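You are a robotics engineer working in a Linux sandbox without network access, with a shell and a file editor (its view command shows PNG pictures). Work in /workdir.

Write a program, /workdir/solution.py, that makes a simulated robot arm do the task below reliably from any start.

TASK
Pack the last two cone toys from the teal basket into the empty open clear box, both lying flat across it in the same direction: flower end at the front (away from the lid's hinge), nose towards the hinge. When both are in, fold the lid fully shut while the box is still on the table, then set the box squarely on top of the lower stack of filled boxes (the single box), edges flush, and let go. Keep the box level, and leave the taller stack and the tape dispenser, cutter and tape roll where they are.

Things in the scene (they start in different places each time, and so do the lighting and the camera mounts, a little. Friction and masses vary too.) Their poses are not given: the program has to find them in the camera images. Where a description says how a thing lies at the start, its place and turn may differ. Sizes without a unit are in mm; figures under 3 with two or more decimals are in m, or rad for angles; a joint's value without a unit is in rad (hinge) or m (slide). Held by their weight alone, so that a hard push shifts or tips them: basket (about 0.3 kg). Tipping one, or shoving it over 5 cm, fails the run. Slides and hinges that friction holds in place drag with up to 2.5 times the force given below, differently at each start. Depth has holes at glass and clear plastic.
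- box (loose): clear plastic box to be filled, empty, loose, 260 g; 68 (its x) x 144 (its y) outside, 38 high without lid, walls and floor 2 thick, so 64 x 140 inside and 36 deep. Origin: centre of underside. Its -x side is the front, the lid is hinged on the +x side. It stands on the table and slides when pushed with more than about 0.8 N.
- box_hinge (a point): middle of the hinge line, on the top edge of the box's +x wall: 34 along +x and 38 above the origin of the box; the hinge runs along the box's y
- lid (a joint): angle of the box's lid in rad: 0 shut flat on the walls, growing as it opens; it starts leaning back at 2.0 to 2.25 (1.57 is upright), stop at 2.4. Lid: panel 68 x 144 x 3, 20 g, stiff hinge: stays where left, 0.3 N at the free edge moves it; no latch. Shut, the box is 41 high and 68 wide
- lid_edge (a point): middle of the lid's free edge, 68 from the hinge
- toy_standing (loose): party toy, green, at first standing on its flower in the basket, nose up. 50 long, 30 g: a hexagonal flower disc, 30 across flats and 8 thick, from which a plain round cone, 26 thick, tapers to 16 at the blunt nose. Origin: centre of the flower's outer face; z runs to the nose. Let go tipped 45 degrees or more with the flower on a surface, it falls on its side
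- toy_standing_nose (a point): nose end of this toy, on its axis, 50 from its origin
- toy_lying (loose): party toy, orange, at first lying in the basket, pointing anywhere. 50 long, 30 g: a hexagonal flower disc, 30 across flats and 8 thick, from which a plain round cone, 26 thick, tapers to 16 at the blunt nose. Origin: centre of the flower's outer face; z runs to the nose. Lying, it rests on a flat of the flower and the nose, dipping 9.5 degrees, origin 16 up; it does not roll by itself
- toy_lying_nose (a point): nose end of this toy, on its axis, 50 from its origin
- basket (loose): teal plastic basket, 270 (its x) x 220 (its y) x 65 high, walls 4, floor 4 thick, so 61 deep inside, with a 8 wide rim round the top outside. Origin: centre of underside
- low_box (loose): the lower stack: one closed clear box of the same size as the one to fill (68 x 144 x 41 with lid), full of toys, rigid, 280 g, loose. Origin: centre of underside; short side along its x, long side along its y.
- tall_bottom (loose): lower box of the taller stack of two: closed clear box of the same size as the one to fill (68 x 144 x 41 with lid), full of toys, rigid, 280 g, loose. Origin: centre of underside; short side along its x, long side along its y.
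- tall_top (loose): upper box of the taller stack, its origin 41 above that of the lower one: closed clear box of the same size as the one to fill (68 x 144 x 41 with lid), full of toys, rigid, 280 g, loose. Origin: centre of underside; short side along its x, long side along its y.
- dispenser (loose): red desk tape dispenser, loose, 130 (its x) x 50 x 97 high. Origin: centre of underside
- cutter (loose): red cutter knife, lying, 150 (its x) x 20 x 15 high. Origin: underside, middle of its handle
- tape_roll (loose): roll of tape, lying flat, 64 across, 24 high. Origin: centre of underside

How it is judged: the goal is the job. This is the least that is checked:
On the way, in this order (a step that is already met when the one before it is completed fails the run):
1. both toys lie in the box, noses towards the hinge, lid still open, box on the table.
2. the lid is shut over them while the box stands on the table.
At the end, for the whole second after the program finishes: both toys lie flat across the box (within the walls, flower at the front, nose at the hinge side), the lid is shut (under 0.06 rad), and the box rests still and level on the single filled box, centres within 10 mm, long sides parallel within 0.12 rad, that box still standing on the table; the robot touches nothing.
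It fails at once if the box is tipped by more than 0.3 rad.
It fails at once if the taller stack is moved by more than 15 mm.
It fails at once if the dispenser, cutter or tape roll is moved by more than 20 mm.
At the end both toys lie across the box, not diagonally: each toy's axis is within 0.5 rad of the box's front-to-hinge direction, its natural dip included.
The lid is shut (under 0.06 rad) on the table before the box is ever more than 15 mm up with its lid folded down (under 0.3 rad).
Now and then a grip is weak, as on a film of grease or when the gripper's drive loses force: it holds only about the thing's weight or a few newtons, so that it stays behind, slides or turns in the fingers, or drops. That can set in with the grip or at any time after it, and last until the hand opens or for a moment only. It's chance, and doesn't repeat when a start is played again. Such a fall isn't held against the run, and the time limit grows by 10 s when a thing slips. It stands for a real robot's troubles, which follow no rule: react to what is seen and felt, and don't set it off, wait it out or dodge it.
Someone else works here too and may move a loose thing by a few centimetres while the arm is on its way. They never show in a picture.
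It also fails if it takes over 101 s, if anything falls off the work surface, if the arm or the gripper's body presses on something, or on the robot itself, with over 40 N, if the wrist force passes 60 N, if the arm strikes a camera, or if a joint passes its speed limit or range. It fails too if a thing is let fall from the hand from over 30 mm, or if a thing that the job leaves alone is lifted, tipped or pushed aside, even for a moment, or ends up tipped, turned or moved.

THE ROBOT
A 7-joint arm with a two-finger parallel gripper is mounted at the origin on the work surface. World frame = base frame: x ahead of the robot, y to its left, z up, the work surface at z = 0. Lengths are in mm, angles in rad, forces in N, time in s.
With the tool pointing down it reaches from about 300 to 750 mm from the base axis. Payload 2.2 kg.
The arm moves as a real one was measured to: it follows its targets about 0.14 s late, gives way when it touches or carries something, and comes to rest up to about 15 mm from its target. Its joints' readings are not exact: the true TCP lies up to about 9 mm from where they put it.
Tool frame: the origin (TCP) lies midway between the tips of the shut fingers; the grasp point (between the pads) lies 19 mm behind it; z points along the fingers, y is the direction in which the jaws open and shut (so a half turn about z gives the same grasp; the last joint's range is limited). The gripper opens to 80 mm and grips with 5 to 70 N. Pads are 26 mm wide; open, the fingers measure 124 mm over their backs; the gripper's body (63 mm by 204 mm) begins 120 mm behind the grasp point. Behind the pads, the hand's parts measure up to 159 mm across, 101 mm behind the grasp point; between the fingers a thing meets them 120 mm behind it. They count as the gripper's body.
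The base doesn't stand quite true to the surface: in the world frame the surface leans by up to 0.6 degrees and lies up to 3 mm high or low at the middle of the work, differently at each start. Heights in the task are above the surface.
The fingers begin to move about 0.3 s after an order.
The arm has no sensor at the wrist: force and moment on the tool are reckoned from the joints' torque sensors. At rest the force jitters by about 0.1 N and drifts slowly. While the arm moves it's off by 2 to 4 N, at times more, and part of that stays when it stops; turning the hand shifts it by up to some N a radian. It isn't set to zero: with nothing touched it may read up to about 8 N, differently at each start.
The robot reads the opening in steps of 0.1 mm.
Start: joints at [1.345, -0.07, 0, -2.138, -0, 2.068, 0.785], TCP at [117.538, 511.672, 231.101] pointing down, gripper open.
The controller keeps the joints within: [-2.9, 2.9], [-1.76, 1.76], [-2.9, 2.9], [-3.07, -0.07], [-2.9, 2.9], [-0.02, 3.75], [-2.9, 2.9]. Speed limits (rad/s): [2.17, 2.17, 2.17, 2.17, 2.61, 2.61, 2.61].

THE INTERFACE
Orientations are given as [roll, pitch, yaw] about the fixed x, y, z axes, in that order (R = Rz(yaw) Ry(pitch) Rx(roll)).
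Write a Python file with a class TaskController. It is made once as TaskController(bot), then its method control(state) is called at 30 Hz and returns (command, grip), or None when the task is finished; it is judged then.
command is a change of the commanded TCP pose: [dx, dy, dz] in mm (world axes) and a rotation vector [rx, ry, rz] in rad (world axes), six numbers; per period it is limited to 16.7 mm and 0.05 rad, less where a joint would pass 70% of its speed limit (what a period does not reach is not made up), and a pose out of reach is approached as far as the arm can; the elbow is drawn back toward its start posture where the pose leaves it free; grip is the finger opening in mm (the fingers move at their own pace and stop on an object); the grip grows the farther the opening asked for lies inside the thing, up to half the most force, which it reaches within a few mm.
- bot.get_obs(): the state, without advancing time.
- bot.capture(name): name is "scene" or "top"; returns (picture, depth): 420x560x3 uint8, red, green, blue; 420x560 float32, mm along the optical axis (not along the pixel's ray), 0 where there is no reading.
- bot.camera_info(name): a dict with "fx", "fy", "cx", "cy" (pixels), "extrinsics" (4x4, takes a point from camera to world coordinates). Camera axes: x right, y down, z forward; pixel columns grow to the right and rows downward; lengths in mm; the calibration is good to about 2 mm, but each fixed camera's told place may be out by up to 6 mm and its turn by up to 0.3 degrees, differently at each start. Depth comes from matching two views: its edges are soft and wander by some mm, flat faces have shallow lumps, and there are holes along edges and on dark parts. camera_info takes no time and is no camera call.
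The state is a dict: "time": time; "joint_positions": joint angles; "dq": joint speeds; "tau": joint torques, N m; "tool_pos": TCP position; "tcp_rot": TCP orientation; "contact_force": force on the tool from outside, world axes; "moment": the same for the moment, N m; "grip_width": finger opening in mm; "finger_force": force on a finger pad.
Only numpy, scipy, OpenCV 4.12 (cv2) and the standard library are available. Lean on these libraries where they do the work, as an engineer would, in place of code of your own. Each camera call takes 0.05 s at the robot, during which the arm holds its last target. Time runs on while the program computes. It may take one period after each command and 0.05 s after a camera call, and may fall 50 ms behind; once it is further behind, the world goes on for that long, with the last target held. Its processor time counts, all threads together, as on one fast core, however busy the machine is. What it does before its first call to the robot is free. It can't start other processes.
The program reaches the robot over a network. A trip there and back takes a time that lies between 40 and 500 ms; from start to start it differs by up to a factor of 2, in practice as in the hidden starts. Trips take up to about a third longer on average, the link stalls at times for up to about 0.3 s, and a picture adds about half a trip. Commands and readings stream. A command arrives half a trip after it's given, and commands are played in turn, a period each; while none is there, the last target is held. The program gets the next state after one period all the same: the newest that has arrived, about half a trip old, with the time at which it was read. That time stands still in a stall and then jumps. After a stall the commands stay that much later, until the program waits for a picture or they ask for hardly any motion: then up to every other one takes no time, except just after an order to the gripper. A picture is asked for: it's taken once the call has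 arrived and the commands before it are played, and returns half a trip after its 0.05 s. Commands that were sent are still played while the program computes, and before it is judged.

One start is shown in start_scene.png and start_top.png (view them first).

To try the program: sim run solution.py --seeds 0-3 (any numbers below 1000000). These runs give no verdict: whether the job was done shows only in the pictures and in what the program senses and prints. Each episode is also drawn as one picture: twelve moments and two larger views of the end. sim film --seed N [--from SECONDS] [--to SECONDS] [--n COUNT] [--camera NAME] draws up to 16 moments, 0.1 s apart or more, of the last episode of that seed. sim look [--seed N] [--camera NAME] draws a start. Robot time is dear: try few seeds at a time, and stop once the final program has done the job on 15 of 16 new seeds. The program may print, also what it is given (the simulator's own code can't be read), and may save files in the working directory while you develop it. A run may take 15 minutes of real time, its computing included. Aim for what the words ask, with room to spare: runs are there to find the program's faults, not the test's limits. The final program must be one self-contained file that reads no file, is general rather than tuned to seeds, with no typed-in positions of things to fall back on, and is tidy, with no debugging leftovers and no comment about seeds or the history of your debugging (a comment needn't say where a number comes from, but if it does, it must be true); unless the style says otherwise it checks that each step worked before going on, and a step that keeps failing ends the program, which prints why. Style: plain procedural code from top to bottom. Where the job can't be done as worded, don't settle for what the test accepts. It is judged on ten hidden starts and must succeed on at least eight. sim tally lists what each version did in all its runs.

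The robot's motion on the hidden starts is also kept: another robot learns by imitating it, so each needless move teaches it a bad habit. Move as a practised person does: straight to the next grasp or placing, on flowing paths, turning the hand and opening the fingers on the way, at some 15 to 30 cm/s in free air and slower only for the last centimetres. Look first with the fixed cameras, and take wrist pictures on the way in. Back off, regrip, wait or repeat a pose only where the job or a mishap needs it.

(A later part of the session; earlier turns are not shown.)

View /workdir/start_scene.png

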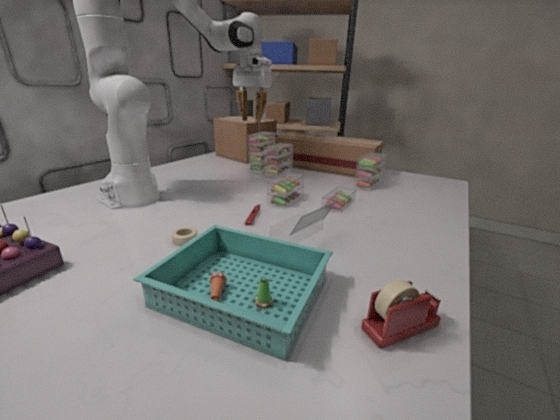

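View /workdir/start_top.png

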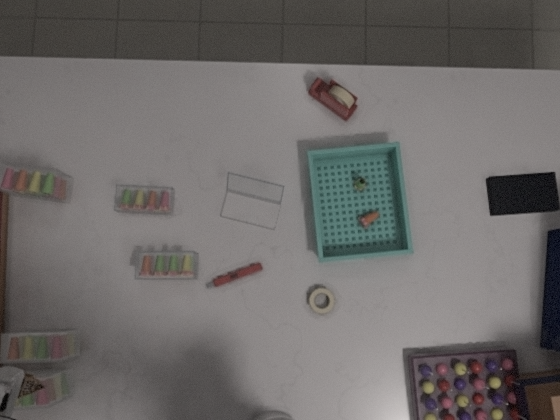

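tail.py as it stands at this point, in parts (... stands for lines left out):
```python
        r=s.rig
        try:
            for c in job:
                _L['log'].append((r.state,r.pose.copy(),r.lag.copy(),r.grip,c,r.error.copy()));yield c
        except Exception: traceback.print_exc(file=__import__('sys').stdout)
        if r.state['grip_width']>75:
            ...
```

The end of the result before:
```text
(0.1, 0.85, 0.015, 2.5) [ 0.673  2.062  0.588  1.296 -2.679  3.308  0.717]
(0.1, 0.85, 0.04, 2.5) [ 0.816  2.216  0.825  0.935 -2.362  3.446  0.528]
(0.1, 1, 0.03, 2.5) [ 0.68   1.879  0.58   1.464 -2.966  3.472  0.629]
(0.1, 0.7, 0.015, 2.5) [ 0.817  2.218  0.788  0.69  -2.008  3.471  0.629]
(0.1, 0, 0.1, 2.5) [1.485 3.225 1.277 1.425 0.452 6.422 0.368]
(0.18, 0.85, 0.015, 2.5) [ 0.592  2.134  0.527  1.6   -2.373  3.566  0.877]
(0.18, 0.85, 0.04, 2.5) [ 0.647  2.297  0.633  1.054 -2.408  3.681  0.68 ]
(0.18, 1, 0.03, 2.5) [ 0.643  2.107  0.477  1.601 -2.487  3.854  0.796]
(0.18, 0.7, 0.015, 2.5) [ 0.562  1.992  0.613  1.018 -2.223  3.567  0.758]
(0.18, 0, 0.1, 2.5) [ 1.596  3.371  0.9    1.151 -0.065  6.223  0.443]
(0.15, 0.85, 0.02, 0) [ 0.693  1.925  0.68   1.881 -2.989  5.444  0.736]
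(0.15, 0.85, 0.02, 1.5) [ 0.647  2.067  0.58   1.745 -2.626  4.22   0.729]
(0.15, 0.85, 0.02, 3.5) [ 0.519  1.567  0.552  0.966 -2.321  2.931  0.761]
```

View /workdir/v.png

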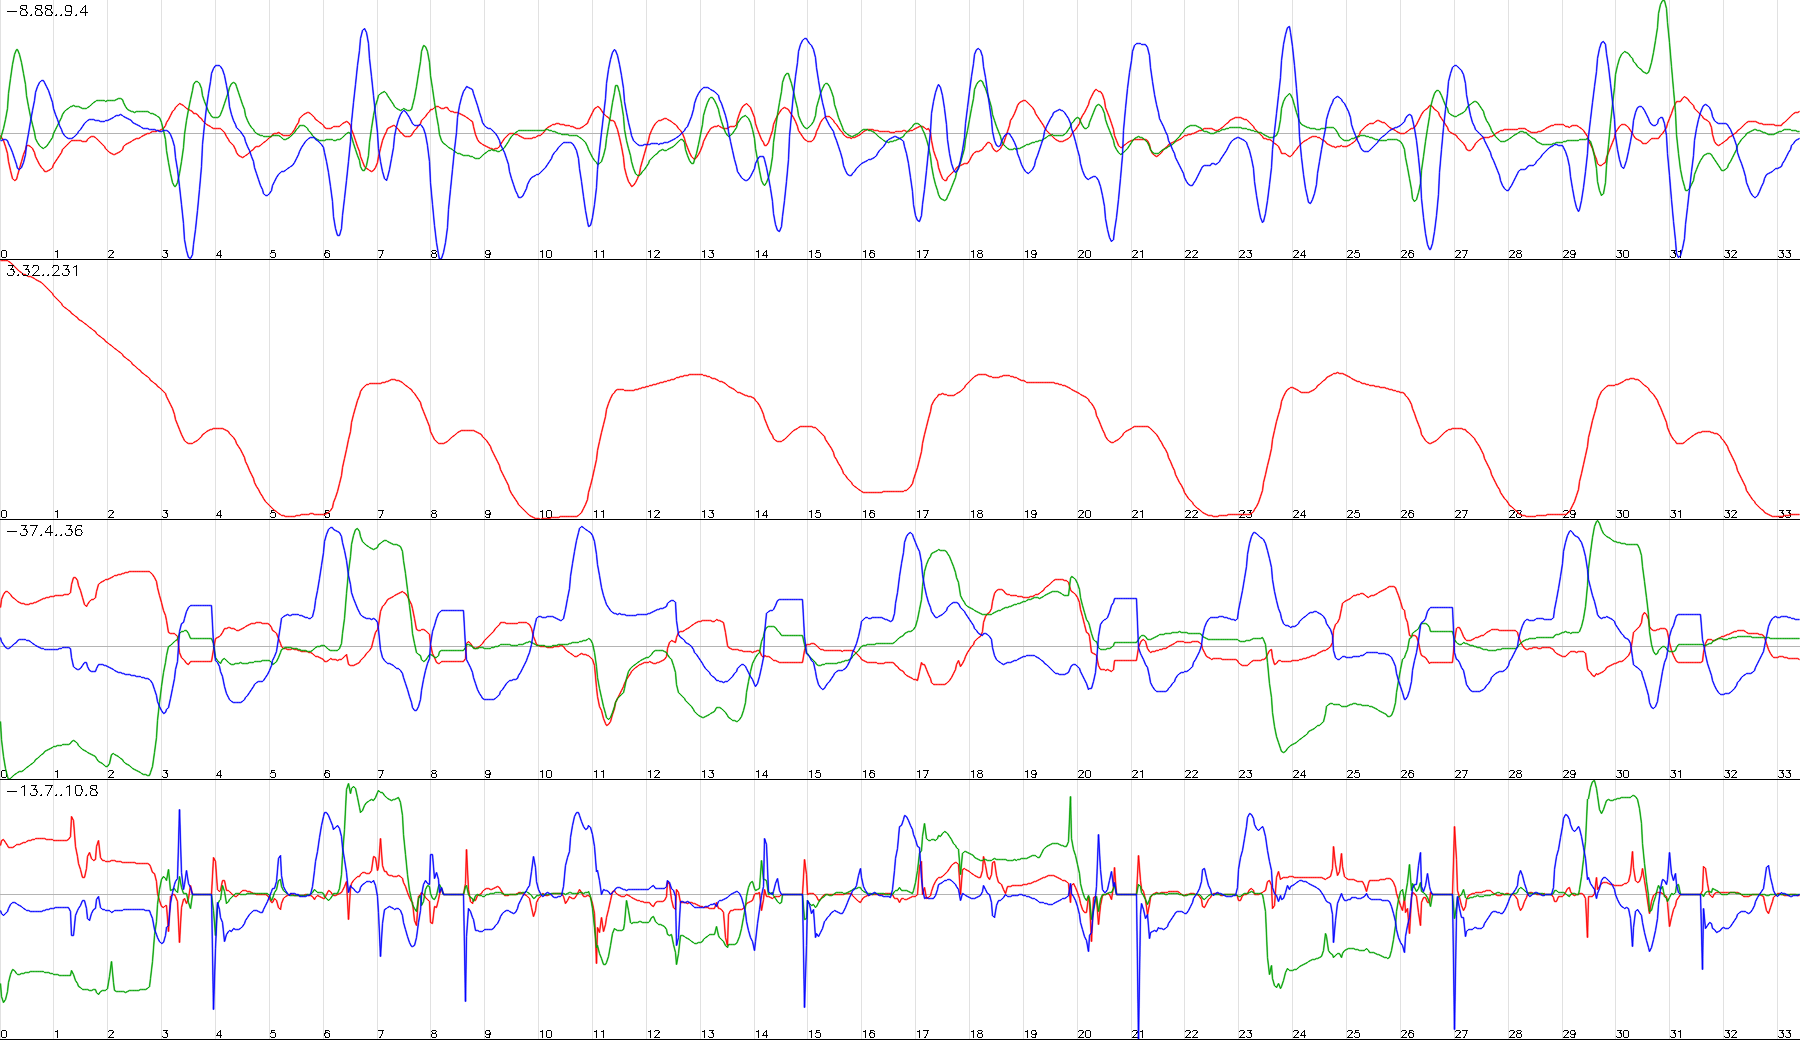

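```bash
cd /workdir; python3 - <<'E'
s=open('solution.py').read()
s=s.replace("FLANGE_MASS * flange[:3].T @ flange[:3] @ acceleration","FLANGE_MASS * flange[:3].T @ flange[:3] @ acceleration + JOINT_INERTIA * acceleration")
s=s.replace("FLANGE_BEHIND, FLANGE_MASS,","JOINT_INERTIA = np.array([0.2, 0.5, 0.2, 0.15, 0, 0, 0])\nFLANGE_BEHIND, FLANGE_MASS,")
s=s.replace("ticks = np.arange(-5, times[-1] * RATE + 7) / RATE","ticks = np.arange(-SMOOTHING + 1, times[-1] * RATE + SMOOTHING) / RATE").replace("np.hanning(15)","np.hanning(2 * SMOOTHING + 3)")
s=s.replace("DRIFT_GAIN, FRICTION_SHARE, CREEP = 0.15, 0.85, 0.015","DRIFT_GAIN, FRICTION_SHARE, CREEP, SMOOTHING, ALPHA = 0.1, 0.8, 0.025, 8, .6").replace("rig.speed + 0.6 *","rig.speed + ALPHA *")
open('solution.py','w').write(s)
E
cat > p2.py <<'E'
from plant import *
from multiprocessing import get_context
# lumped mass fit
L,t,Q,DQ,TAU,C=getdata(0);A=[];b=[]
for q in Q[::20]:
    tcp,ax,o,d=S.kinematics(q);J=S.jacobian_at(tcp-200*ax[:,2],o,d)[:3];A.append(np.c_[(J.T@J).ravel(),np.array([np.diag(e).ravel() for e in np.eye(7)]).T]);b.append(inertia(q).ravel()*.664)
x=np.linalg.lstsq(np.vstack(A),np.concatenate(b),rcond=None)[0];print(x)
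def one(a):
    S.DRIFT_GAIN,S.FRICTION_SHARE,S.CREEP,S.FLANGE_MASS,k,S.SMOOTHING,S.ALPHA,dm=a;S.JOINT_INERTIA=np.array([0.2, 0.5, 0.2, 0.15, 0, 0, 0])*k
    return np.mean([score(episode(fs,6,i,dm),6)[0] for i,fs in enumerate((.75,1,1.3))],0)
b=[.1,.8,.025,2.5,1,8,.8,0];A=[b]
for i,vs in enumerate([(.06,.15),(.7,.95),(.015,.04),(2,3.2),(0,2),(6,10),(.6,1),(-1,1,2)]):
    for v in vs: a=list(b);a[i]=v;A.append(a)
for a,r in zip(A,get_context('fork').Pool(4).map(one,A)): print(a,r)
one(b);L=episode();e=score(L,6)[1];n=np.arange(len(e))/30;plot([(n,e.clip(-10,10)),(n,L[6:,2]),(n,np.diff(L[:,7:],axis=0)[5:])],'v.png')
E
OMP_NUM_THREADS=1 python3 p2.py
```

```text
[ 3.001  0.191  0.438  0.035 -0.113  0.023 -0.026  0.005]
[0.1, 0.8, 0.025, 2.5, 1, 8, 0.8, 0] [ 0.769  1.516  0.42   0.703 -0.929  3.654  0.451]
[0.06, 0.8, 0.025, 2.5, 1, 8, 0.8, 0] [ 0.915  1.502  0.524  0.697 -0.984  3.741  0.421]
[0.15, 0.8, 0.025, 2.5, 1, 8, 0.8, 0] [ 0.634  1.564  0.389  0.65  -0.781  3.63   0.503]
[0.1, 0.7, 0.025, 2.5, 1, 8, 0.8, 0] [ 0.896  1.677  0.472  0.685 -0.892  3.468  0.423]
[0.1, 0.95, 0.025, 2.5, 1, 8, 0.8, 0] [ 0.642  1.345  0.398  0.637 -0.8    4.076  0.502]
[0.1, 0.8, 0.015, 2.5, 1, 8, 0.8, 0] [ 0.657  1.376  0.478  0.618 -0.983  3.667  0.542]
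[0.1, 0.8, 0.04, 2.5, 1, 8, 0.8, 0] [ 0.859  1.692  0.417  0.826 -0.729  3.608  0.396]
[0.1, 0.8, 0.025, 2, 1, 8, 0.8, 0] [ 0.679  1.394  0.421  0.776 -0.904  3.774  0.456]
[0.1, 0.8, 0.025, 3.2, 1, 8, 0.8, 0] [ 0.908  1.782  0.423  0.597 -0.881  3.644  0.458]
[0.1, 0.8, 0.025, 2.5, 0, 8, 0.8, 0] [ 0.73   1.829  0.812  0.719 -1.498  4.256  0.496]
[0.1, 0.8, 0.025, 2.5, 2, 8, 0.8, 0] [ 0.978  2.415  0.507  0.533 -0.676  4.11   0.526]
[0.1, 0.8, 0.025, 2.5, 1, 6, 0.8, 0] [ 0.809  1.408  0.461  0.672 -1.192  3.88   0.607]
[0.1, 0.8, 0.025, 2.5, 1, 10, 0.8, 0] [ 0.802  1.707  0.392  0.762 -0.7    3.479  0.374]
[0.1, 0.8, 0.025, 2.5, 1, 8, 0.6, 0] [ 0.492  1.137  0.366  0.853 -0.919  3.864  0.45 ]
[0.1, 0.8, 0.025, 2.5, 1, 8, 1, 0] [ 0.879  1.708  0.457  0.606 -0.887  3.562  0.465]
[0.1, 0.8, 0.025, 2.5, 1, 8, 0.8, -1] [ 0.69   1.472  0.411  0.679 -1.676  3.931  0.451]
[0.1, 0.8, 0.025, 2.5, 1, 8, 0.8, 1] [ 0.771  1.424  0.466  1.19  -0.231  3.411  0.448]
[0.1, 0.8, 0.025, 2.5, 1, 8, 0.8, 2] [0.764 1.461 0.475 1.963 0.835 3.264 0.448]
```

```bash
cd /workdir; cat > rep.py <<'E'
from lib import *
import solution as S,sys,copy
from types import SimpleNamespace as NSp
np.set_printoptions(precision=2,suppress=True,linewidth=170)
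def getlook(seed,i):
    L=pickle.load(open('logs/s%s.pkl'%seed,'rb'));s,r=L['looks'][i];rig=NSp(**L['rig']);vars(rig).update(copy.deepcopy(r));rig.state=s[1][2]
    views=[S.make_view(c,*x) for c,x in zip(rig.cameras,s)]
    rig.covariance[:3,:3]+=.36*np.eye(3);S.look_at_cap(rig,views[0]);S.look_at_fingers(rig,views[1],[])
    return rig,views,s
def toyview(rig,views,s,toy):
    ev=S.toy_evidence(rig,views,toy,toy.pose);o=[]
    for v,x in zip(views,s):
        c=S.project(v.camera,np.r_[toy.pose[:2],20]);m=np.zeros((420,560,3),'u1');m[...,0]=90
        for e in ev:
            if e[0] is v.camera: p=e[1].astype(int);m[p[:,1],p[:,0]]=(e[2]*255)[:,None]
        for im in (np.clip(x[0][...,::-1]*1.3,0,255).astype('u1'),m):
            im=crop(im,c,25,5,0)
            for p in S.toy_solid(toy.pose,toy.standing,toy.floor): cv2.polylines(im,[((cv2.convexHull(S.project(v.camera,p))[:,0]-c+25)*5).round().astype('i4')],True,(0,255,0),1)
            o.append(im)
    return np.hstack(o)
if __name__=='__main__':
    ims=[]
    for a in sys.argv[1:]:
        seed,i=a.split(':');rig,views,s=getlook(seed,int(i));b=rig.box.copy();print(a,S.look_at_box(rig,views),rig.box-b)
        for toy in rig.toys:
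            ok=S.look_at_toy(rig,views,toy);print('  ',toy.name,ok,toy.pose is not None and (S.local(rig.box,toy.pose),round(S.wrap(toy.pose[2]-rig.box[2]),2),toy.standing))
            ims.append(toyview(rig,views,s,toy) if toy.pose is not None else np.zeros((250,1000,3),'u1'))
    cv2.imwrite('v.png',np.vstack([np.hstack(ims[i:i+2]) for i in range(0,len(ims),2)]))
E
python3 rep.py 0:1 0:3 0:4 0:5 0:6 0:7
```

View /workdir/v.png

```text
0:1 True [ 0.29 -0.19  0.   -0.  ]
   orange True (array([ -70.94, -325.2 ]), np.float64(3.07), False)
   green True (array([-164.87, -317.39]), np.float64(-0.09), True)
0:3 True [-2.68  0.2  -0.03  0.  ]
   orange True (array([ -3.02, -29.56]), np.float64(-0.04), False)
   green True (array([-155.19, -320.74]), np.float64(-0.07), True)
0:4 True [ 0.21 -0.19  0.01  0.  ]
   orange True (array([ -4.07, -28.89]), np.float64(-0.06), False)
   green False (array([-157.86, -319.32]), np.float64(-0.08), True)
0:5 True [-0.83  0.08 -0.    0.  ]
   orange True (array([ -2.47, -29.45]), np.float64(-0.04), False)
   green True (array([-6.98,  0.6 ]), np.float64(-1.68), False)
0:6 True [ 0.01  0.04 -0.   -0.01]
   orange True (array([ -2.97, -29.59]), np.float64(-0.05), False)
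   green True (array([-2.11, 26.42]), np.float64(0.06), False)
0:7 True [-0.05  0.09  0.   -0.01]
   orange True (array([ -2.67, -29.5 ]), np.float64(-0.04), False)
   green True (array([-1.92, 26.66]), np.float64(0.09), False)
```

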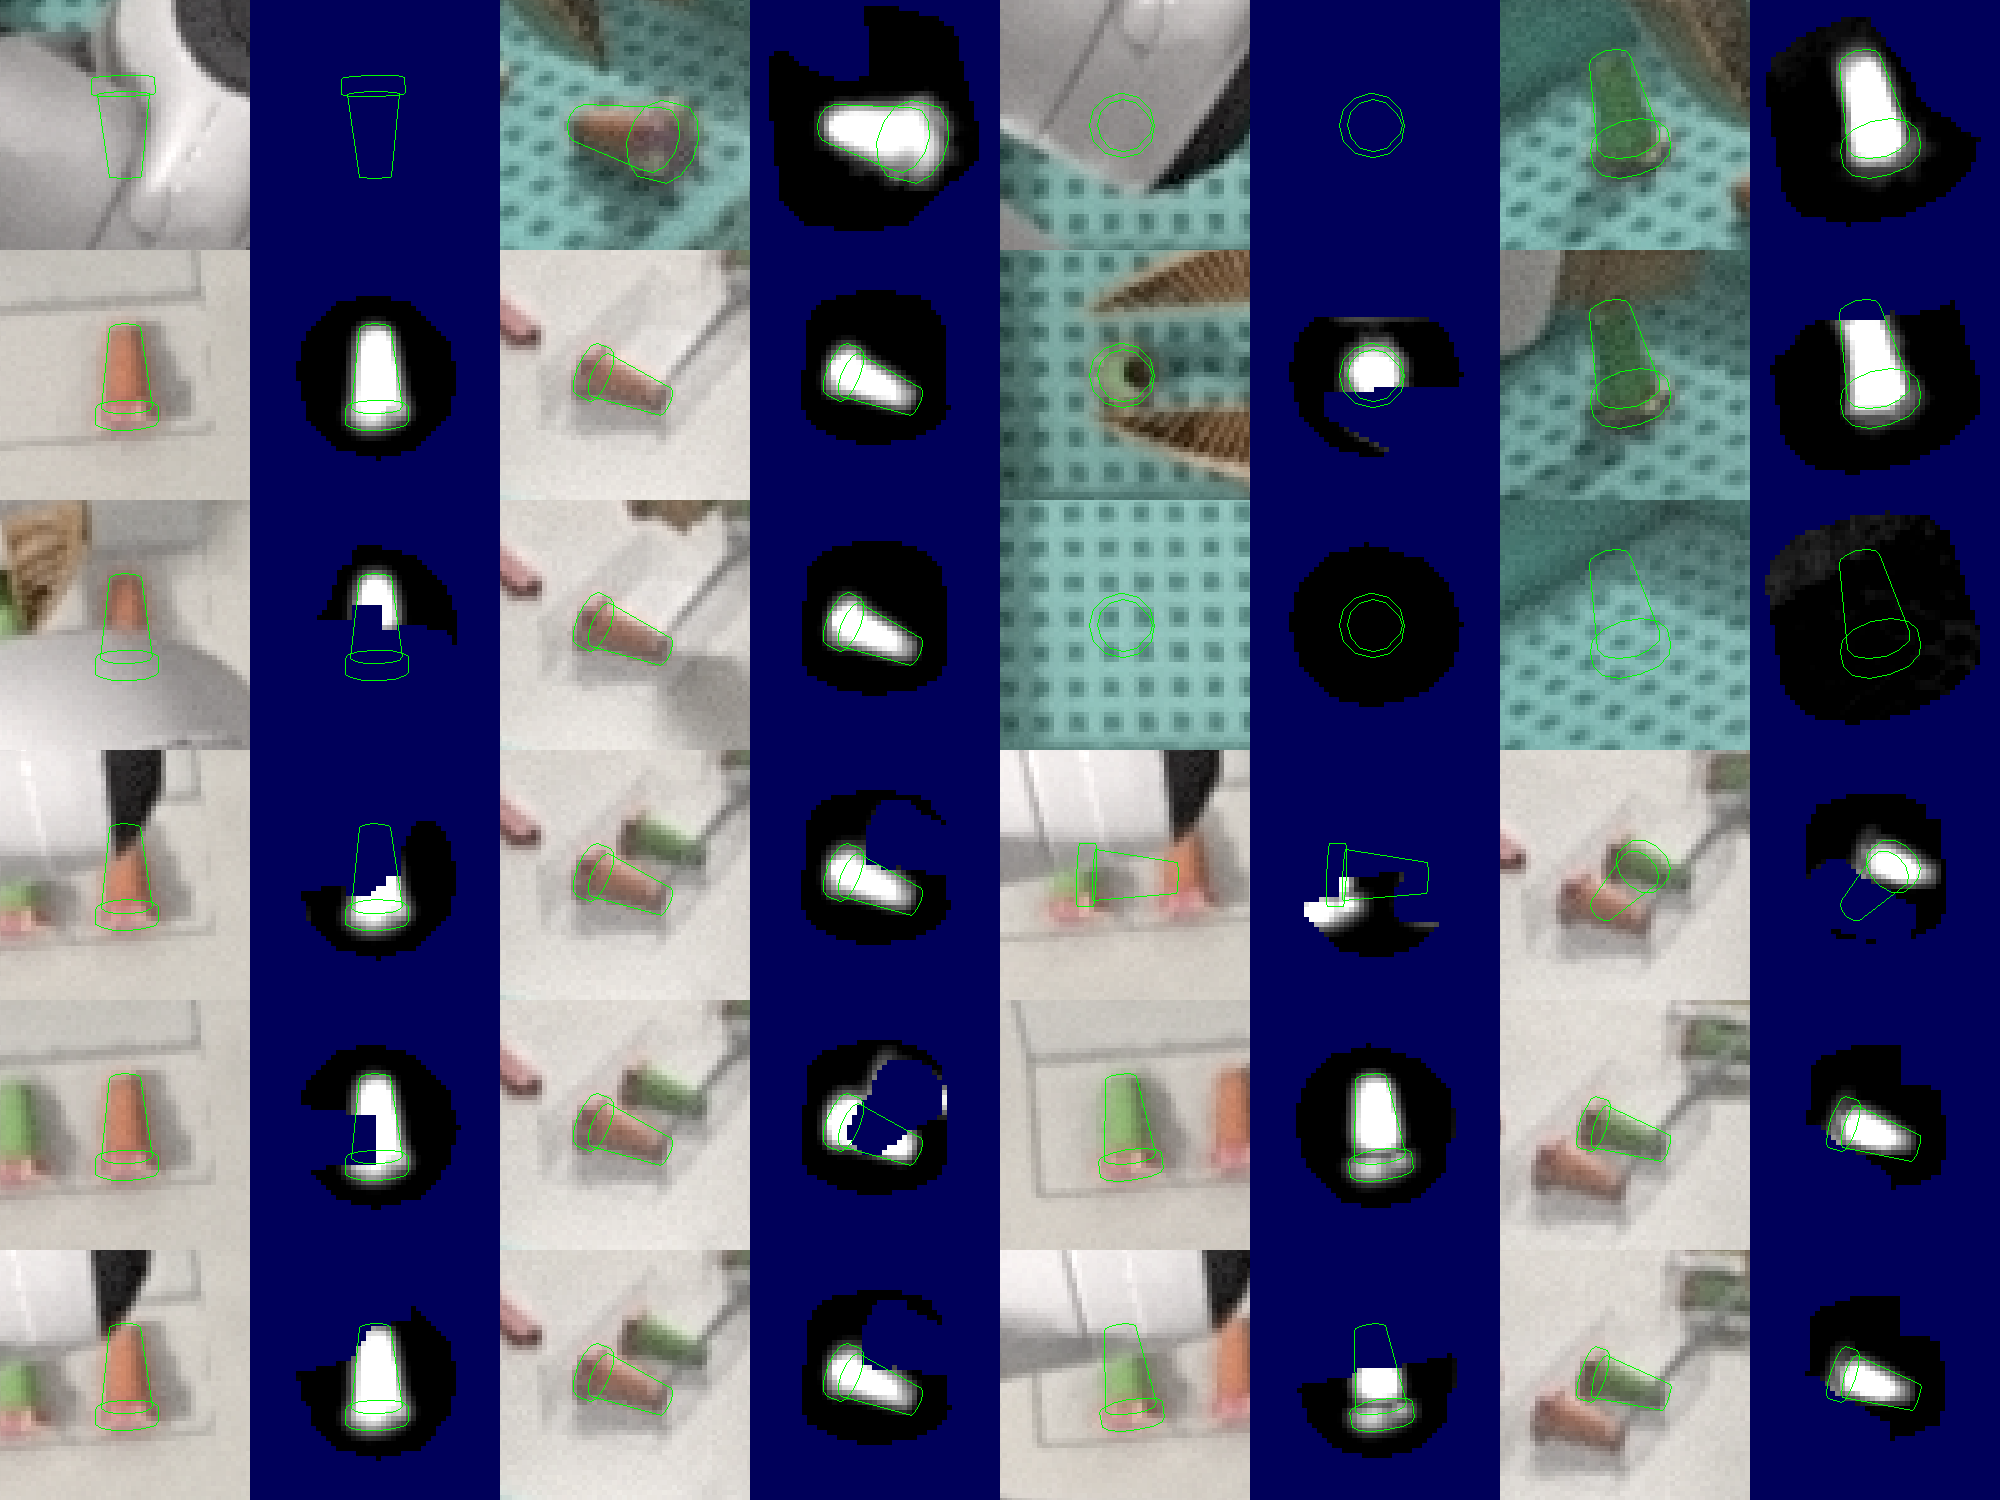

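```bash
cd /workdir; cat > ed2.py <<'E'
s=open('solution.py').read()
def between(a,b,new):
    global s
    i=s.index(a);j=s.index(b,i);s=s[:i]+new+s[j:]
def rep(a,b):
    global s
    assert a in s,a
    s=s.replace(a,b)
rep("DRIFT_GAIN, FRICTION_SHARE, CREEP, SMOOTHING, ALPHA = 0.1, 0.8, 0.025, 8, .6\n","")
rep("ALPHA","0.7");rep("DRIFT_GAIN","0.1");rep("FRICTION_SHARE","0.85");rep("CREEP","0.02")
rep("FAST, MEDIUM, SLOW, TURN_RATE = 280, 140, 55, 1.2\n","FAST, MEDIUM, SLOW, TURN_RATE = 280, 150, 55, 1.2\nSMOOTHING = 7                                                 # periods to either side that round a path\nYAW_RANGE = (-2.05, 3.62)                                     # from the arm's own direction\n")
rep("limit = np.repeat([20, 0.05], 3)","limit = np.repeat([30, 0.08], 3)");rep("limit / 4, limit / 4","limit / 6, limit / 6")
rep("dwell(rig, 0.15)","dwell(rig, 0.07)")
between("def look_at_toy","def is_packed",'''def is_hidden(rig, views, toy):
    """True if hardly any of a toy could be seen where it is thought to be."""
    solid = toy_solid(toy.pose, toy.standing, toy.floor)
    blank = [(camera, pixels, 0 * cover, soft)
             for camera, pixels, cover, soft in toy_evidence(rig, views, toy, toy.pose)]
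    return not blank or mismatch(solid, blank).sum() < 50


def look_at_toy(rig, views, toy):
    """Update a toy's pose from the pictures.  False if they do not show it."""
    place = spot_toy(rig, views, toy)
    if place is None:
        return False
    if toy.pose is not None and np.linalg.norm(toy.pose[:2] - place) < 22:
        place = toy.pose[:2]
    evidences, floor = toy_evidence(rig, views, toy, place), floor_at(rig, place)
    if not evidences:
        return False

    def fitted(pose, standing, hold=0.05):
        return *fit(lambda p: toy_solid(p, standing, floor), pose, [1, 1, 0.05], evidences, hold), standing

    starts = sorted((np.r_[place, yaw] for yaw in np.arange(8) * np.pi / 4),
                    key=lambda start: cost_of(toy_solid(start, False, floor), evidences))
    fits = [fitted(start, False) for start in (starts[0], starts[1], starts[0] + [0, 0, np.pi])]
    pose, cost, standing = min(fits + [fitted(np.r_[place, 0], True)], key=lambda f: f[1])
    if toy.pose is not None:
        as_before = fitted(np.r_[place, toy.pose[2]], toy.standing, hold=0.7)
        if as_before[1] < 1.25 * cost + 3:
            pose, cost, standing = as_before
    if cost > 0.4 * sum(cover.sum() for _, _, cover, _ in evidences):
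        return False
    toy.pose, toy.standing, toy.floor, toy.near, toy.within = pose, standing, floor, pose[:2], 80
    return True


''')
between("def look_at_box","def look_at_low_box",'''def look_at_box(rig, views):
    pose, seen = track_clear(views, box_solid, rig.box, [1, 1, 0.015, 0.015], stack_solids(rig.stacks + [rig.low]))
    if seen:
        rig.box = pose
    return seen


def look_at_shut_box(rig, views, z):
    """Find the shut box with its underside near height z.  Gives that height, or None if it is not seen."""
    pose, seen = track_clear(views, lambda p: [stack_solid(p, BOX_TOP)[0] + [0, 0, p[3]]], np.r_[rig.box[:3], z],
                             [1, 1, 0.015, 0.5], stack_solids(rig.stacks + [rig.low]))
    if not seen:
        return None
    rig.box = np.r_[pose[:3], 0]
    return pose[3]


''')
rep("if cost < 0.035 * count and","if count > 150 and cost < 0.035 * count and")
between("def lower(","# ---------------------------------------------------------------- packing",'''def stay(rig):
    """Give up the rest of a descent: aim for the height the hand has reached."""
    rise = max(0, rig.state["tool_pos"][2] - rig.pose[2])
    for _ in range(3):
        yield from step(rig, rig.pose + [0, 0, rise / 3, 0, 0], correct=False)
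    rig.wanted = rig.wanted[-1:] * len(rig.wanted)


def lower(rig, goal, newtons=6):
    """Line up with a pose and go straight down to it, slower for the last part.

    False if the hand met something well above the pose.
    """
    start = here(rig)
    lined_up = at_height(goal, max(goal[2], start[2] - 8))
    near = at_height(goal, min(goal[2] + 20, lined_up[2]))
    speed = np.clip(5 * np.linalg.norm((goal - start)[:2]), 80, MEDIUM)
    if (yield from move(rig, (lined_up, speed), (near, 110), (goal, SLOW), until=touch_test(rig, newtons))):
        short = true_tcp(rig)[2] - goal[2]
        note(rig, f"met something {short:.1f} mm early")
        yield from stay(rig)
        return short < 9
    return True


def set_fingers(rig, opening):
    """Order an opening and wait until the fingers have moved and stopped.  Gives their width."""
    rig.grip, widths = opening, [rig.state["grip_width"]]
    for _ in range(2 * RATE):
        moved = abs(widths[-1] - widths[0]) > 1
        yield from step(rig, rig.pose, correct=opening < widths[0] and not moved)
        if rig.state["time"] > rig.last_time:
            widths.append(rig.state["grip_width"])
        if len(widths) > 4 and (abs(widths[-1] - opening) < 2 or moved and np.ptp(widths[-3:]) < 0.4):
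            break
    return widths[-1]


def within_reach(xy, yaw):
    """The nearest yaw that the last joint allows at a place."""
    return np.clip(yaw, *np.add(YAW_RANGE, np.arctan2(xy[1], xy[0])))


def best_yaw(rig, xy, yaw, next_xy=None, next_yaw=None):
    """Of a yaw and its half turns, the one that needs least turning and suits the last joint.

    `next_yaw` gives the yaw that a choice leads to at `next_xy`.
    """
    def cost(y):
        total = abs(y - rig.pose[3]) + 60 * abs(within_reach(xy, y) - y)
        if next_yaw:
            total += 1.5 * abs(next_yaw(y) - y) + 60 * abs(within_reach(next_xy, next_yaw(y)) - next_yaw(y))
        return total

    return within_reach(xy, min(yaw + np.pi * np.arange(-3, 4), key=cost))


def clear_view(rig):
    """Draw the arm back, so that the top camera sees the basket and the boxes, and look."""
    back = np.array([330.0, -40.0])
    yield from travel(rig, np.r_[back, 200, best_yaw(rig, back, 0), 0], max(rig.grip, TOY_OPENING))
    return (yield from look(rig))


''')
rep("top = max(TRAVEL_Z, goal[2] + 20)","top = max(TRAVEL_Z, goal[2] + 10)")
rep("rise, descent = at_height(start, max(top - 15, start[2]))","rise, descent = at_height(start, max(TRAVEL_Z - 15, start[2]))")
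rep("max(top + 8, (rise","max(TRAVEL_Z + 10, (rise")
rep("middle[:2] *= max(1, 380 / np.linalg.norm(middle[:2]))","middle[:2] *= max(1, 360 / np.linalg.norm(middle[:2]))")
between("def obstacles","def clearance",'''def stack_points(rig):
    return np.vstack([placed(s, cuboid(np.linspace(-BOX_X, BOX_X, 5), np.linspace(-BOX_Y, BOX_Y, 11), (s[3],)))
                      for s in rig.stacks + [rig.low]])


def obstacles(rig):
    """Points on the basket's rim, the box's walls and lid, the stacks and the other tall things."""
    along = np.linspace(-BOX_Y, BOX_Y, 11)
    edge_x, edge_z = BOX_X - LID_WIDTH * np.cos(rig.box[3]), WALL_TOP + LID_WIDTH * np.sin(rig.box[3])
    box = np.r_[cuboid((-BOX_X, BOX_X), along, (WALL_TOP,)), cuboid((edge_x,), along, (edge_z,)),
                cuboid((-17, 0, 17), (-BOX_Y, BOX_Y), (WALL_TOP,))]
    camera = rig.cameras[1].place + np.vstack([circle(120, z) for z in range(-400, 100, 50)])
    return np.vstack([rig.rim, rig.clutter, placed(rig.box, box), stack_points(rig), camera])


''')
rep("+ 0.2 * miss)","+ 5 * max(0, joints[-1, 3] + 1.0) + 0.2 * miss)")
between("    yaw = nearest_yaw(rig, toy.pose[2]","def slot_pose",'''    yaw = best_yaw(rig, toy.pose, toy.pose[2], rig.box, lambda y: rig.box[2] + half_turn(y))
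    return np.r_[placed(toy.pose, [2, 0, toy.floor + 5]), yaw, 0], half_turn(yaw), 0.0


def find_again(rig):
    """After a mishap: look with the arm out of the way, and find the box and both toys."""
    views = yield from clear_view(rig)
    if not look_at_box(rig, views):
        raise Failure("the box is not to be seen any more")
    look_at_low_box(rig, views, box_solid(rig.box))
    rig.rim = basket_rim(views[0])
    rig.basket = cv2.convexHull(rig.rim[:, :2].astype(np.float32))
    for toy in rig.toys:
        toy.pose, toy.within = None, 400
    for toy in 2 * rig.toys:                                   # twice, as each may be in the other's way
        look_at_toy(rig, views, toy)
    for toy in rig.toys:
        if toy.pose is None:
            raise Failure(f"the {toy.name} toy is not to be seen any more")


def recover_toy(rig, toy):
    """A toy is not in the fingers: see whether it stayed behind, else look for it."""
    note(rig, f"the {toy.name} toy is not in the fingers")
    before, rig.grip = toy.pose, TOY_OPENING
    if np.linalg.norm(true_tcp(rig)[:2] - before[:2]) < 60:
        yield from move(rig, (here(rig, TRAVEL_Z), MEDIUM))
        views = yield from look(rig)
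        if (look_at_toy(rig, views, toy) and np.linalg.norm(toy.pose[:2] - before[:2]) < 12
                and abs(wrap(toy.pose[2] - before[2])) < 0.4):
            return
    toy.near = (true_tcp(rig)[:2] + before[:2]) / 2
    yield from find_again(rig)


def pick_toy(rig, toy):
    """Take a toy.  Gives how it is held, or None if it has to be tried again."""
    grasp, _, _ = plan_grasp(rig, toy)
    was_standing = toy.standing
    yield from travel(rig, at_height(grasp, HOVER_Z), TOY_OPENING)
    views = yield from look(rig)
    if not (look_at_toy(rig, views, toy) or is_hidden(rig, views, toy)) or toy.standing != was_standing:
        note(rig, f"the {toy.name} toy is not as it was")
        yield from find_again(rig)
        return None
    look_at_box(rig, views)
    for other in rig.toys:
        if other is not toy and other.floor == BOX_FLOOR:
            look_at_toy(rig, views, other)
    grasp, half_turn, tilt = plan_grasp(rig, toy, grasp[3])
    if not (yield from lower(rig, grasp)):
        yield from find_again(rig)
        return None
    width = yield from set_fingers(rig, 5)
    if not EMPTY_WIDTH < width < 37:
        yield from set_fingers(rig, TOY_OPENING)
        yield from recover_toy(rig, toy)
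        return None
    note(rig, f"{toy.name} toy gripped, fingers {width:.1f} mm apart")
    axes, tcp = hand_axes(grasp), true_tcp(rig)
    solid = [(piece - tcp) @ axes for piece in toy_solid(toy.pose, toy.standing, toy.floor)]
    return SimpleNamespace(solid=solid, half_turn=half_turn, tilt=tilt)


''')
rep("other.pose is not None and other.floor == 2","other.floor == BOX_FLOOR")
rep('''        return 2
    return 4 if''','''        return BOX_FLOOR
    return BASKET_FLOOR if''')
rep("BASKET_TOP = 65\n","BOX_FLOOR, BASKET_FLOOR, BASKET_TOP = 2, 4, 65\n")
rep("TOY_OPENING, RELEASE_OPENING = 46, 39","TOY_OPENING, RELEASE_OPENING, EMPTY_WIDTH = 46, 39, 9")
rep("rig.box[2] + hold.half_turn, hold.tilt], slot","within_reach(rig.box, rig.box[2] + hold.half_turn), hold.tilt], slot")
between("def place_toy","# ---------------------------------------------------------------- the job",'''def place_toy(rig, toy, hold):
    """Carry the held toy to the box and lay it down there."""
    def dropped():
        return rig.state["grip_width"] < EMPTY_WIDTH

    goal, slot = slot_pose(rig, toy, hold)
    yield from travel(rig, at_height(goal, HOVER_Z), until=dropped)
    for newtons in (5, 10):
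        if dropped():
            break
        tcp, axes = true_tcp(rig), hand_axes(rig.pose)
        views = yield from look(rig, [piece @ axes.T + tcp for piece in hold.solid])
        look_at_box(rig, views)
        goal, slot = slot_pose(rig, toy, hold)
        if (yield from lower(rig, goal, newtons)) or newtons == 10:
            break
        yield from move(rig, (here(rig, HOVER_Z - 10), MEDIUM))
    if dropped():
        yield from recover_toy(rig, toy)
        return
    yield from set_fingers(rig, max(RELEASE_OPENING, rig.state["grip_width"] + 12))
    note(rig, f"{toy.name} toy laid down {(true_tcp(rig) - goal[:3]).round(1)}")
    toy.pose = np.r_[placed(rig.box, [0, slot, 0])[:2], rig.box[2]]
    toy.standing, toy.floor, toy.near = False, BOX_FLOOR, toy.pose[:2]


def pack_toys(rig):
    """Put both toys in the box.  Ends behind the lid, having seen them both lie as they should."""
    for _ in range(2 * TRIES):
        waiting = [toy for toy in rig.toys if not is_packed(rig, toy)]
        if waiting:
            toy = min(waiting, key=lambda t: (t.floor != BOX_FLOOR, t.standing))
            hold = yield from pick_toy(rig, toy)
            if hold:
                yield from place_toy(rig, toy, hold)
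        if all(is_packed(rig, toy) for toy in rig.toys):
            yield from travel(rig, at_height(lid_sweep(rig)[0], ABOVE_LID))
            views = yield from look(rig)
            look_at_box(rig, views)
            seen = [look_at_toy(rig, views, toy) for toy in rig.toys]
            print([(local(rig.box, t.pose).round(1), wrap(t.pose[2] - rig.box[2]).round(2)) for t in rig.toys], seen)
            if not waiting or seen[rig.toys.index(waiting[0])] and all(is_packed(rig, t) for t in rig.toys):
                return
            note(rig, "the toys may not lie as they should")
            yield from find_again(rig)
    raise Failure("the toys could not be laid in the box")


# ---------------------------------------------------------------- the lid

def lid_sweep(rig):
    """Hand poses that fold the lid over with the side of the fingers.

    The fingers push at the free edge, where the lid yields before the box slides.  Past upright
    they creep towards the hinge, so that their drag holds the box down.
    """
    corners = []
    for angle in np.linspace(rig.box[3] + 0.16, 0.1, 12):
        outer = np.array([BOX_X + 3 * np.sin(angle), 0, WALL_TOP + 3 * np.cos(angle)])
        along = np.array([-np.cos(angle), 0, np.sin(angle)])
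        if angle > np.pi / 2:
            corners.append(outer + LID_WIDTH * along - [0, 0, np.interp(angle, [np.pi / 2, 1.8], [12, 9])])
        else:
            corners.append(outer + along * np.interp(angle, [0, np.pi / 2], [48, LID_WIDTH - 12]))
    yaw, stacks = best_yaw(rig, rig.box, rig.box[2]), stack_points(rig)
    sweeps = [[np.r_[placed(rig.box, corner + [PAD_HALF, y, 0]), yaw, 0] for corner in corners]
              for y in (0, -20, 20, -40, 40)]
    return max(sweeps, key=lambda sweep: min(10, *(clearance(pose, stacks) for pose in sweep[:3])))


def box_grasp(rig, floor):
    turn = wrap(rig.low[2] - rig.box[2], np.pi)
    return np.r_[rig.box[:2], floor + 9, best_yaw(rig, rig.box, rig.box[2] + np.pi / 2, rig.low, lambda y: y + turn), 0]


def shut_lid(rig):
    """Fold the lid shut, starting behind it.  Ends with the hand open, ready to take the box."""
    def open_when_clear():
        if rig.pose[2] > BOX_TOP + 8:
            rig.grip = 80

    for _ in range(TRIES):
        sweep = lid_sweep(rig)
        legs = [(at_height(sweep[0], here(rig)[2] - 5), MEDIUM)] + [(pose, 110) for pose in sweep]
        if (yield from move(rig, *legs, (at_height(sweep[-1], BOX_TOP - 6), 40), until=touch_test(rig, 6))):
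            yield from stay(rig)
        else:
            yield from dwell(rig, 0.1, correct=False)
        note(rig, f"lid pressed at height {true_tcp(rig)[2]:.1f}")
        rig.box[3] = 0.0
        hover = at_height(box_grasp(rig, 0), BOX_TOP + 20)
        yield from move(rig, (here(rig, BOX_TOP + 22), MEDIUM), (at_height(hover, hover[2] + 14), FAST),
                        (hover, MEDIUM), until=open_when_clear)
        views = yield from look(rig)
        if not (look_at_box(rig, views) and rig.box[3] < LID_SHUT):
            views = yield from clear_view(rig)
            find_box_again(rig, views)
        note(rig, f"lid at {rig.box[3]:.3f} rad")
        if rig.box[3] < LID_SHUT:
            look_at_low_box(rig, views, box_solid(rig.box))
            return
        yield from travel(rig, at_height(lid_sweep(rig)[0], ABOVE_LID), RELEASE_OPENING)
    raise Failure("the lid could not be shut")


# ---------------------------------------------------------------- stacking

def carrying_height(rig, start, end):
    """How high the box's underside must be to pass over the low box and any stack on the way."""
    height = BOX_TOP + 24
    for pose in np.linspace(start, end, 15):
        swept = ((pose[0], pose[1]), (2 * BOX_Y + 24, 2 * BOX_X + 36), np.degrees(pose[3]))
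        for stack in rig.stacks:
            outline = ((stack[0], stack[1]), (2 * BOX_X, 2 * BOX_Y), np.degrees(stack[2]))
            if cv2.rotatedRectangleIntersection(swept, outline)[0] != cv2.INTERSECT_NONE:
                height = max(height, stack[3] + 30)
    return height


def carry_box(rig, floor):
    """Lift the gripped box and set it on the low box.  rig.box follows it while it is in the fingers."""
    depth, twist = true_tcp(rig)[2] - floor, rig.box[2] - rig.pose[3]

    def dropped():
        if rig.state["grip_width"] < 2 * BOX_X - 6:
            return True
        rig.box = np.r_[true_tcp(rig)[:2], wrap(rig.state["tcp_rot"][2] + twist), 0]
        return False

    def over_low_box(z):
        return np.r_[rig.low[:2], z, rig.pose[3] + wrap(rig.low[2] - rig.box[2], np.pi), 0]

    start, goal = here(rig), over_low_box(BOX_TOP + depth + 20)
    z = carrying_height(rig, start, goal) + depth
    rig.sag = HAND_SAG + BOX_SAG
    if (yield from move(rig, (at_height(start, z), 120), (at_height(start + 0.02 * (goal - start), z + 8), 80),
                        (at_height(goal, z + 4), 200), (goal, 70), until=dropped)):
        return False
    underside = true_tcp(rig)[2] - depth
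    views = yield from look(rig, box_solid(rig.box, underside))
    if dropped():
        return False
    tcp = true_tcp(rig)
    seen_at = look_at_shut_box(rig, views, tcp[2] - depth)
    slid = 0 if seen_at is None or tcp[2] - depth - seen_at < 4 else tcp[2] - depth - seen_at
    ls = look_at_low_box(rig, views, box_solid(rig.box, tcp[2] - depth - slid))
    print('held', seen_at, tcp[2] - depth, (rig.box[:2] - tcp[:2]).round(1), wrap(rig.box[2] - twist - rig.pose[3]).round(3), ls)
    goal = over_low_box(BOX_TOP + depth + slid - 3)
    goal[:2] -= rig.box[:2] - tcp[:2]
    yield from lower(rig, goal)
    return not dropped()


def find_shut_box(rig, views):
    """See where the shut box has come to stand.  Gives the height it stands on, or None."""
    near_low = np.all(abs(local(rig.low, rig.box)) < [BOX_X, BOX_Y])
    for floor in (BOX_TOP, 0) if near_low else (0, BOX_TOP):
        before = rig.box
        z = look_at_shut_box(rig, views, floor)
        if z is not None and abs(z - floor) < 8:
            look_at_low_box(rig, views, box_solid(rig.box, floor))
            return floor
        rig.box = before
    return None


def stack_box(rig):
    """Take the shut box by its long sides and set it squarely on the low box."""
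    floor = 0
    for _ in range(TRIES):
        grasp = box_grasp(rig, floor)
        if np.linalg.norm(here(rig)[:2] - grasp[:2]) > 45:
            yield from travel(rig, at_height(grasp, floor + BOX_TOP + 20), 80)
        if (yield from lower(rig, grasp)):
            width = yield from set_fingers(rig, 50)
            note(rig, f"box gripped, fingers {width:.1f} mm apart")
            if not (yield from carry_box(rig, floor)):
                note(rig, "the box slipped out")
            rig.sag = HAND_SAG
            yield from set_fingers(rig, 80)
        yield from move(rig, (here(rig, max(here(rig)[2], 2 * BOX_TOP + 25)), MEDIUM))
        floor = find_shut_box(rig, (yield from look(rig)))
        if floor is None:
            floor = find_shut_box(rig, (yield from clear_view(rig)))
        if floor is None:
            raise Failure("the box is not to be seen standing level")
        if floor:
            off, skew = np.linalg.norm(local(rig.low, rig.box)), wrap(rig.box[2] - rig.low[2], np.pi)
            note(rig, f"box stacked {off:.1f} mm off centre and {skew:.3f} rad askew")
            if off < 6 and abs(skew) < 0.07:
                return
    raise Failure("the box could not be set on the stack")


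''')
rep('''    if not look_at_box(rig, views):
        raise Failure("the box is not to be seen any more")
    look_at_low_box(rig, views, box_solid(rig.box))
    rig.rim''','''    find_box_again(rig, views)
    look_at_low_box(rig, views, box_solid(rig.box))
    rig.rim''')
rep("def look_at_shut_box",'''def find_box_again(rig, views):
    """Find the box in a clear view, at whatever angle its lid now stands."""
    last, others = rig.box, stack_solids(rig.stacks + [rig.low])
    fits = [track_clear(views, box_solid, np.r_[last[:3], lid], [1, 1, 0.015, 0.015], others)
            for lid in (last[3], 0.4, 0.9, 1.4, 1.8, 2.2)]
    poses = [pose for pose, seen in fits if seen]
    if not poses:
        raise Failure("the box is not to be seen any more")
    evidences = hole_evidence(views, [piece for pose in poses for piece in box_solid(pose)], others, 20)
    rig.box = min(poses, key=lambda pose: cost_of(box_solid(pose), evidences))


def look_at_shut_box''')
rep("TRAVEL_Z, HOVER_Z = 122, 78","TRAVEL_Z, HOVER_Z, ABOVE_LID = 122, 78, 108\nLID_SHUT = 0.05")
open('solution.py','w').write(s)
E
python3 ed2.py; sed -i 's/r.lag.copy()/r.drift.copy()/; s/r.grip,c,r.error.copy()/r.grip,c,r.error.copy(),r.sent/; s/\[300,0,160,/[330,-40,200,/' tail.py; sed -i "s/len(L\['rig'\]\['sent'\])/len(L['rig']['wanted'])/" show.py; python3 rep.py 0:1 0:3 0:4 0:5 0:6 0:7; cp logs/s0.pkl logs/sold0.pkl; bash go.sh 0-3
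```

```text
0:1 True [ 0.29 -0.19  0.   -0.  ]
   orange True (array([ -70.95, -325.19]), np.float64(3.07), False)
   green True (array([-168.92, -314.14]), np.float64(-0.09), True)
0:3 True [-2.68  0.2  -0.03  0.  ]
   orange True (array([ -2.99, -29.56]), np.float64(-0.04), False)
   green True (array([-155.2 , -320.74]), np.float64(-0.07), True)
0:4 True [ 0.21 -0.19  0.01  0.  ]
   orange True (array([ -4.  , -28.87]), np.float64(-0.06), False)
   green False (array([-157.86, -319.32]), np.float64(-0.08), True)
0:5 True [-0.83  0.08 -0.    0.  ]
   orange True (array([ -2.46, -29.45]), np.float64(-0.04), False)
   green True (array([-1.48, 27.37]), np.float64(0.08), False)
0:6 True [ 0.01  0.04 -0.   -0.01]
   orange True (array([ -2.97, -29.59]), np.float64(-0.05), False)
   green True (array([-2.11, 26.42]), np.float64(0.06), False)
0:7 True [-0.05  0.09  0.   -0.01]
   orange True (array([ -2.67, -29.5 ]), np.float64(-0.04), False)
   green True (array([-1.92, 26.66]), np.float64(0.09), False)
seed 0: ran (44.46 s, 0.73 s of it while the program computed)
  peaks (forces smoothed over 0.04 s; joint_speed as a share of its limit): {'wrist_N': 11.32, 'joint_speed': 0.5}
  printed:
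            obs 0.8 [-5.6 -5.7] -> err [5.2 5.7 1.3]
            obs 1.2 [1.2 0.8] -> err [6.  5.9 0.6]
      7.0 s  orange toy gripped, fingers 18.3 mm apart
            obs 0.8 [3.5 0.2] -> err [ 4.5  4.6 -2.2]
            obs 1.2 [-2.3 -1.6] -> err [ 2.8  4.8 -1.7]
     13.5 s  orange toy laid down [ 0.5 -0.4  1.3]
            obs 1.2 [4.3 2.1] -> err [ 6.6  7.5 -0.6]
     18.9 s  green toy gripped, fingers 18.6 mm apart
            obs 1.2 [ 0.2 -0.7] -> err [ 2.7  6.9 -2.1]
     25.5 s  green toy laid down [-0.7  0.1 -0.2]
            obs 0.8 [0.5 1.5] -> err [ 2.2  6.9 -3.1]
            obs 1.2 [-1.5  0.9] -> err [ 1.6  6.9 -3.6]
    [(array([ -3.6, -27.3]), np.float64(-0.01)), (array([-5.1, 27.5]), np.float64(0.33))] [True, True]
     29.9 s  lid pressed at height 42.5
            obs 0.8 [ 0.6 -1.1] -> err [ 1.9  5.5 -3.4]
            obs 1.2 [-0.7 -1.4] -> err [ 1.6  5.5 -2.8]
     32.8 s  lid at -0.014 rad
     34.6 s  box gripped, fingers 66.2 mm apart
            obs 0.8 [1.  0.3] -> err [ 1.   5.9 -3.8]
            obs 1.2 [-1.1 -0.1] -> err [ 0.6  6.  -3.9]
    held 59.68263281659091 60.178025125517706 [-1.3  0.8] -0.01 True
            obs 0.8 [0.2 0.1] -> err [ 0.7  6.1 -4. ]
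            obs 1.2 [-0.8 -0.1] -> err [ 0.4  6.1 -4. ]
     40.2 s  box stacked 0.7 mm off centre and 0.008 rad askew
     40.2 s  done
    LOG 3698_-122
seed 1: ran (45.63 s, 1.18 s of it while the program computed)
  peaks (forces smoothed over 0.04 s; joint_speed as a share of its limit): {'wrist_N': 14.01, 'joint_speed': 0.51}
  printed:
            obs 0.8 [-10.1   4.1] -> err [-4.7 10.  -0.9]
            obs 1.2 [-1.4 -3.3] -> err [-5.8 10.1  2.1]
      6.8 s  orange toy gripped, fingers 19.2 mm apart
            obs 0.8 [1.5 0.1] -> err [-6.1  9.3  1.1]
            obs 1.2 [-3.1 -5.7] -> err [-8.3 10.   3.8]
     11.1 s  orange toy laid down [ 0.3 -0.2  0.5]
            obs 1.2 [1.9 4.1] -> err [-5.5 10.3  2.1]
     17.4 s  green toy gripped, fingers 19.0 mm apart
            obs 1.2 [  6.  -18.1] -> err [-7.8 10.5  2.4]
     23.8 s  green toy laid down [-0.4 -0.   1.9]
            obs 0.8 [0.9 2.6] -> err [-9.7 11.   2.7]
            obs 1.2 [-1.  -1.7] -> err [-10.2  11.1   3.5]
    [(array([ -0.5, -19. ]), np.float64(-0.52)), (array([-0.3, 27.9]), np.float64(-0.0))] [True, False]
     25.7 s  the toys may not lie as they should
            obs 0.8 [ 0.8 -1.7] -> err [-9.8  8.1  1.3]
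            obs 1.2 [2.2 0.2] -> err [-9.4  9.   1. ]
            obs 0.8 [-0.1 -1. ] -> err [-9.1 11.4  3.3]
            obs 1.2 [-1.4  1.1] -> err [-9.6 11.3  2.7]
    [(array([ -1.1, -26.1]), np.float64(0.01)), (array([ 1. , 33.3]), np.float64(-0.01))] [False, False]
     32.1 s  lid pressed at height 45.1
            obs 0.8 [-0.4 -1. ] -> err [-8.8 10.5  2.1]
            obs 1.2 [-0.9 -0.3] -> err [-9.1 10.5  2.2]
     34.6 s  lid at -0.013 rad
     36.4 s  box gripped, fingers 66.3 mm apart
            obs 0.8 [-0.6 -0.9] -> err [-10.4  10.5   2.2]
    held 59.826002245287405 60.24915191226569 [-2.3 -1.5] -0.019 True
            obs 0.8 [ 0.4 -0.7] -> err [-10.3  10.4   2.2]
            obs 1.2 [-2.5  1.1] -> err [-11.1  10.2   1.7]
     42.0 s  box stacked 2.0 mm off centre and 0.017 rad askew
     42.0 s  done
    LOG 3635_70
seed 2: ran (41.58 s, 0.62 s of it while the program computed)
  peaks (forces smoothed over 0.04 s; joint_speed as a share of its limit): {'wrist_N': 10.1, 'joint_speed': 0.55}; upsets: ['box was moved 19 mm at 8.4 s']
  printed:
            obs 0.8 [-3.8 -4.2] -> err [4.2 4.2 1.8]
            obs 1.2 [ 2.3 -1.1] -> err [5.7 5.3 2.9]
      6.8 s  orange toy gripped, fingers 19.5 mm apart
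            obs 0.8 [3.4 0.7] -> err [5.1 4.4 1.1]
            obs 1.2 [-2.6 -1.1] -> err [3.2 4.7 1.1]
     12.2 s  orange toy laid down [0.  0.2 0.5]
     17.2 s  green toy gripped, fingers 18.1 mm apart
            obs 1.2 [0.6 0.7] -> err [3.4 4.6 0.5]
     24.1 s  green toy laid down [ 0.5 -0.4  0.8]
            obs 0.8 [-0.5  0.9] -> err [3.2 5.4 0. ]
            obs 1.2 [-1.1  1. ] -> err [ 2.8  5.4 -0.7]
    [(array([ -0.7, -26.1]), np.float64(-0.01)), (array([ 0.7, 29. ]), np.float64(0.08))] [True, True]
     28.1 s  lid pressed at height 43.2
            obs 0.8 [ 0.6 -0.3] -> err [ 2.8  4.6 -0.2]
            obs 1.2 [-0.5 -0.2] -> err [ 2.6  4.6 -0.2]
     30.6 s  lid at -0.009 rad
     32.4 s  box gripped, fingers 66.3 mm apart
            obs 0.8 [ 1.1 -0.2] -> err [ 1.9  3.6 -0.8]
    held 59.88096629166993 60.17827112532355 [-1.5 -0.6] -0.01 True
            obs 0.8 [ 0.6 -0.3] -> err [ 2.2  3.6 -0.9]
            obs 1.2 [-1.6 -0.6] -> err [ 1.5  3.6 -0.6]
     37.9 s  box stacked 0.9 mm off centre and 0.004 rad askew
     37.9 s  done
    LOG 3597_122
seed 3: stopped at 51.73 s: the program stopped with an error, or used up its computing time (51.73 s, 1.93 s of it while the program computed)
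  peaks (forces smoothed over 0.04 s; joint_speed as a share of its limit): {'wrist_N': 2.05, 'joint_speed': 0.7}; upsets: ['box was moved 25 mm at 3.0 s']
  printed:
    Traceback (most recent call last):
      File "/workdir/dev.py", line 1208, in control
        command = next(self.job, None)
      File "/workdir/dev.py", line 1241, in all
        pickle.dump(_L,open('/workdir/logs/%s.pkl'%name,'wb'));print('LOG',name)
        ~~~~~~~~~~~^^^^^^^^^^^^^^^^^^^^^^^^^^^^^^^^^^^^^^^^^^^
    OSError: [Errno 27] File too large
            obs 0.8 [-2.6 -1.3] -> err [ 1.9  2.5 -0.4]
            obs 1.2 [ 1.7 -0.7] -> err [2.9 3.4 0.2]
      7.3 s  orange toy gripped, fingers 20.0 mm apart
            obs 0.8 [2.9 2.3] -> err [ 0.5  2.9 -0.8]
            obs 1.2 [-2.2 -2.4] -> err [-1.2  3.4  0. ]
     12.1 s  orange toy laid down [-1.  -0.9  1.5]
            obs 1.2 [-0.6 -2.4] -> err [0.8 1.7 2.2]
     18.6 s  the green toy is not in the fingers
            obs 1.2 [-1.2 -1.8] -> err [0.7 1.1 2.9]
            obs 1.2 [-1.2 -0.7] -> err [-0.3  1.   3.4]
     23.7 s  the green toy is not in the fingers
            obs 1.2 [-0.2 -0.8] -> err [0.2 0.9 3.5]
            obs 1.2 [-0.6 -0.1] -> err [-0.6  0.9  3.7]
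     28.9 s  the green toy is not in the fingers
            obs 1.2 [ 0.  -0.4] -> err [0.  0.8 3.7]
            obs 1.2 [-0.5  0.2] -> err [-0.7  0.7  3.8]
     34.1 s  the green toy is not in the fingers
            obs 1.2 [ 0.2 -0.3] -> err [-0.   0.7  3.8]
            obs 1.2 [-0.4  0.2] -> err [-0.7  0.7  3.9]
     39.1 s  the green toy is not in the fingers
            obs 1.2 [ 0.2 -0.2] -> err [-0.   0.6  3.9]
            obs 1.2 [-0.2  0.1] -> err [-0.7  0.7  4. ]
     44.4 s  the green toy is not in the fingers
            obs 1.2 [ 0.3 -0.3] -> err [-0.   0.7  4. ]
            obs 1.2 [-0.3  0.1] -> err [-0.7  0.7  4. ]
     49.7 s  the green toy is not in the fingers
            obs 1.2 [ 0.3 -0.2] -> err [-0.   0.7  4. ]
     51.2 s  giving up: the toys could not be laid in the box
seed 0 drawn, picture: /workdir/pics/film_18_0.png
seed 1 drawn, picture: /workdir/pics/film_18_1.png
seed 2 drawn, picture: /workdir/pics/film_18_2.png
seed 3 drawn, picture: /workdir/pics/film_18_3.png
4 run
```

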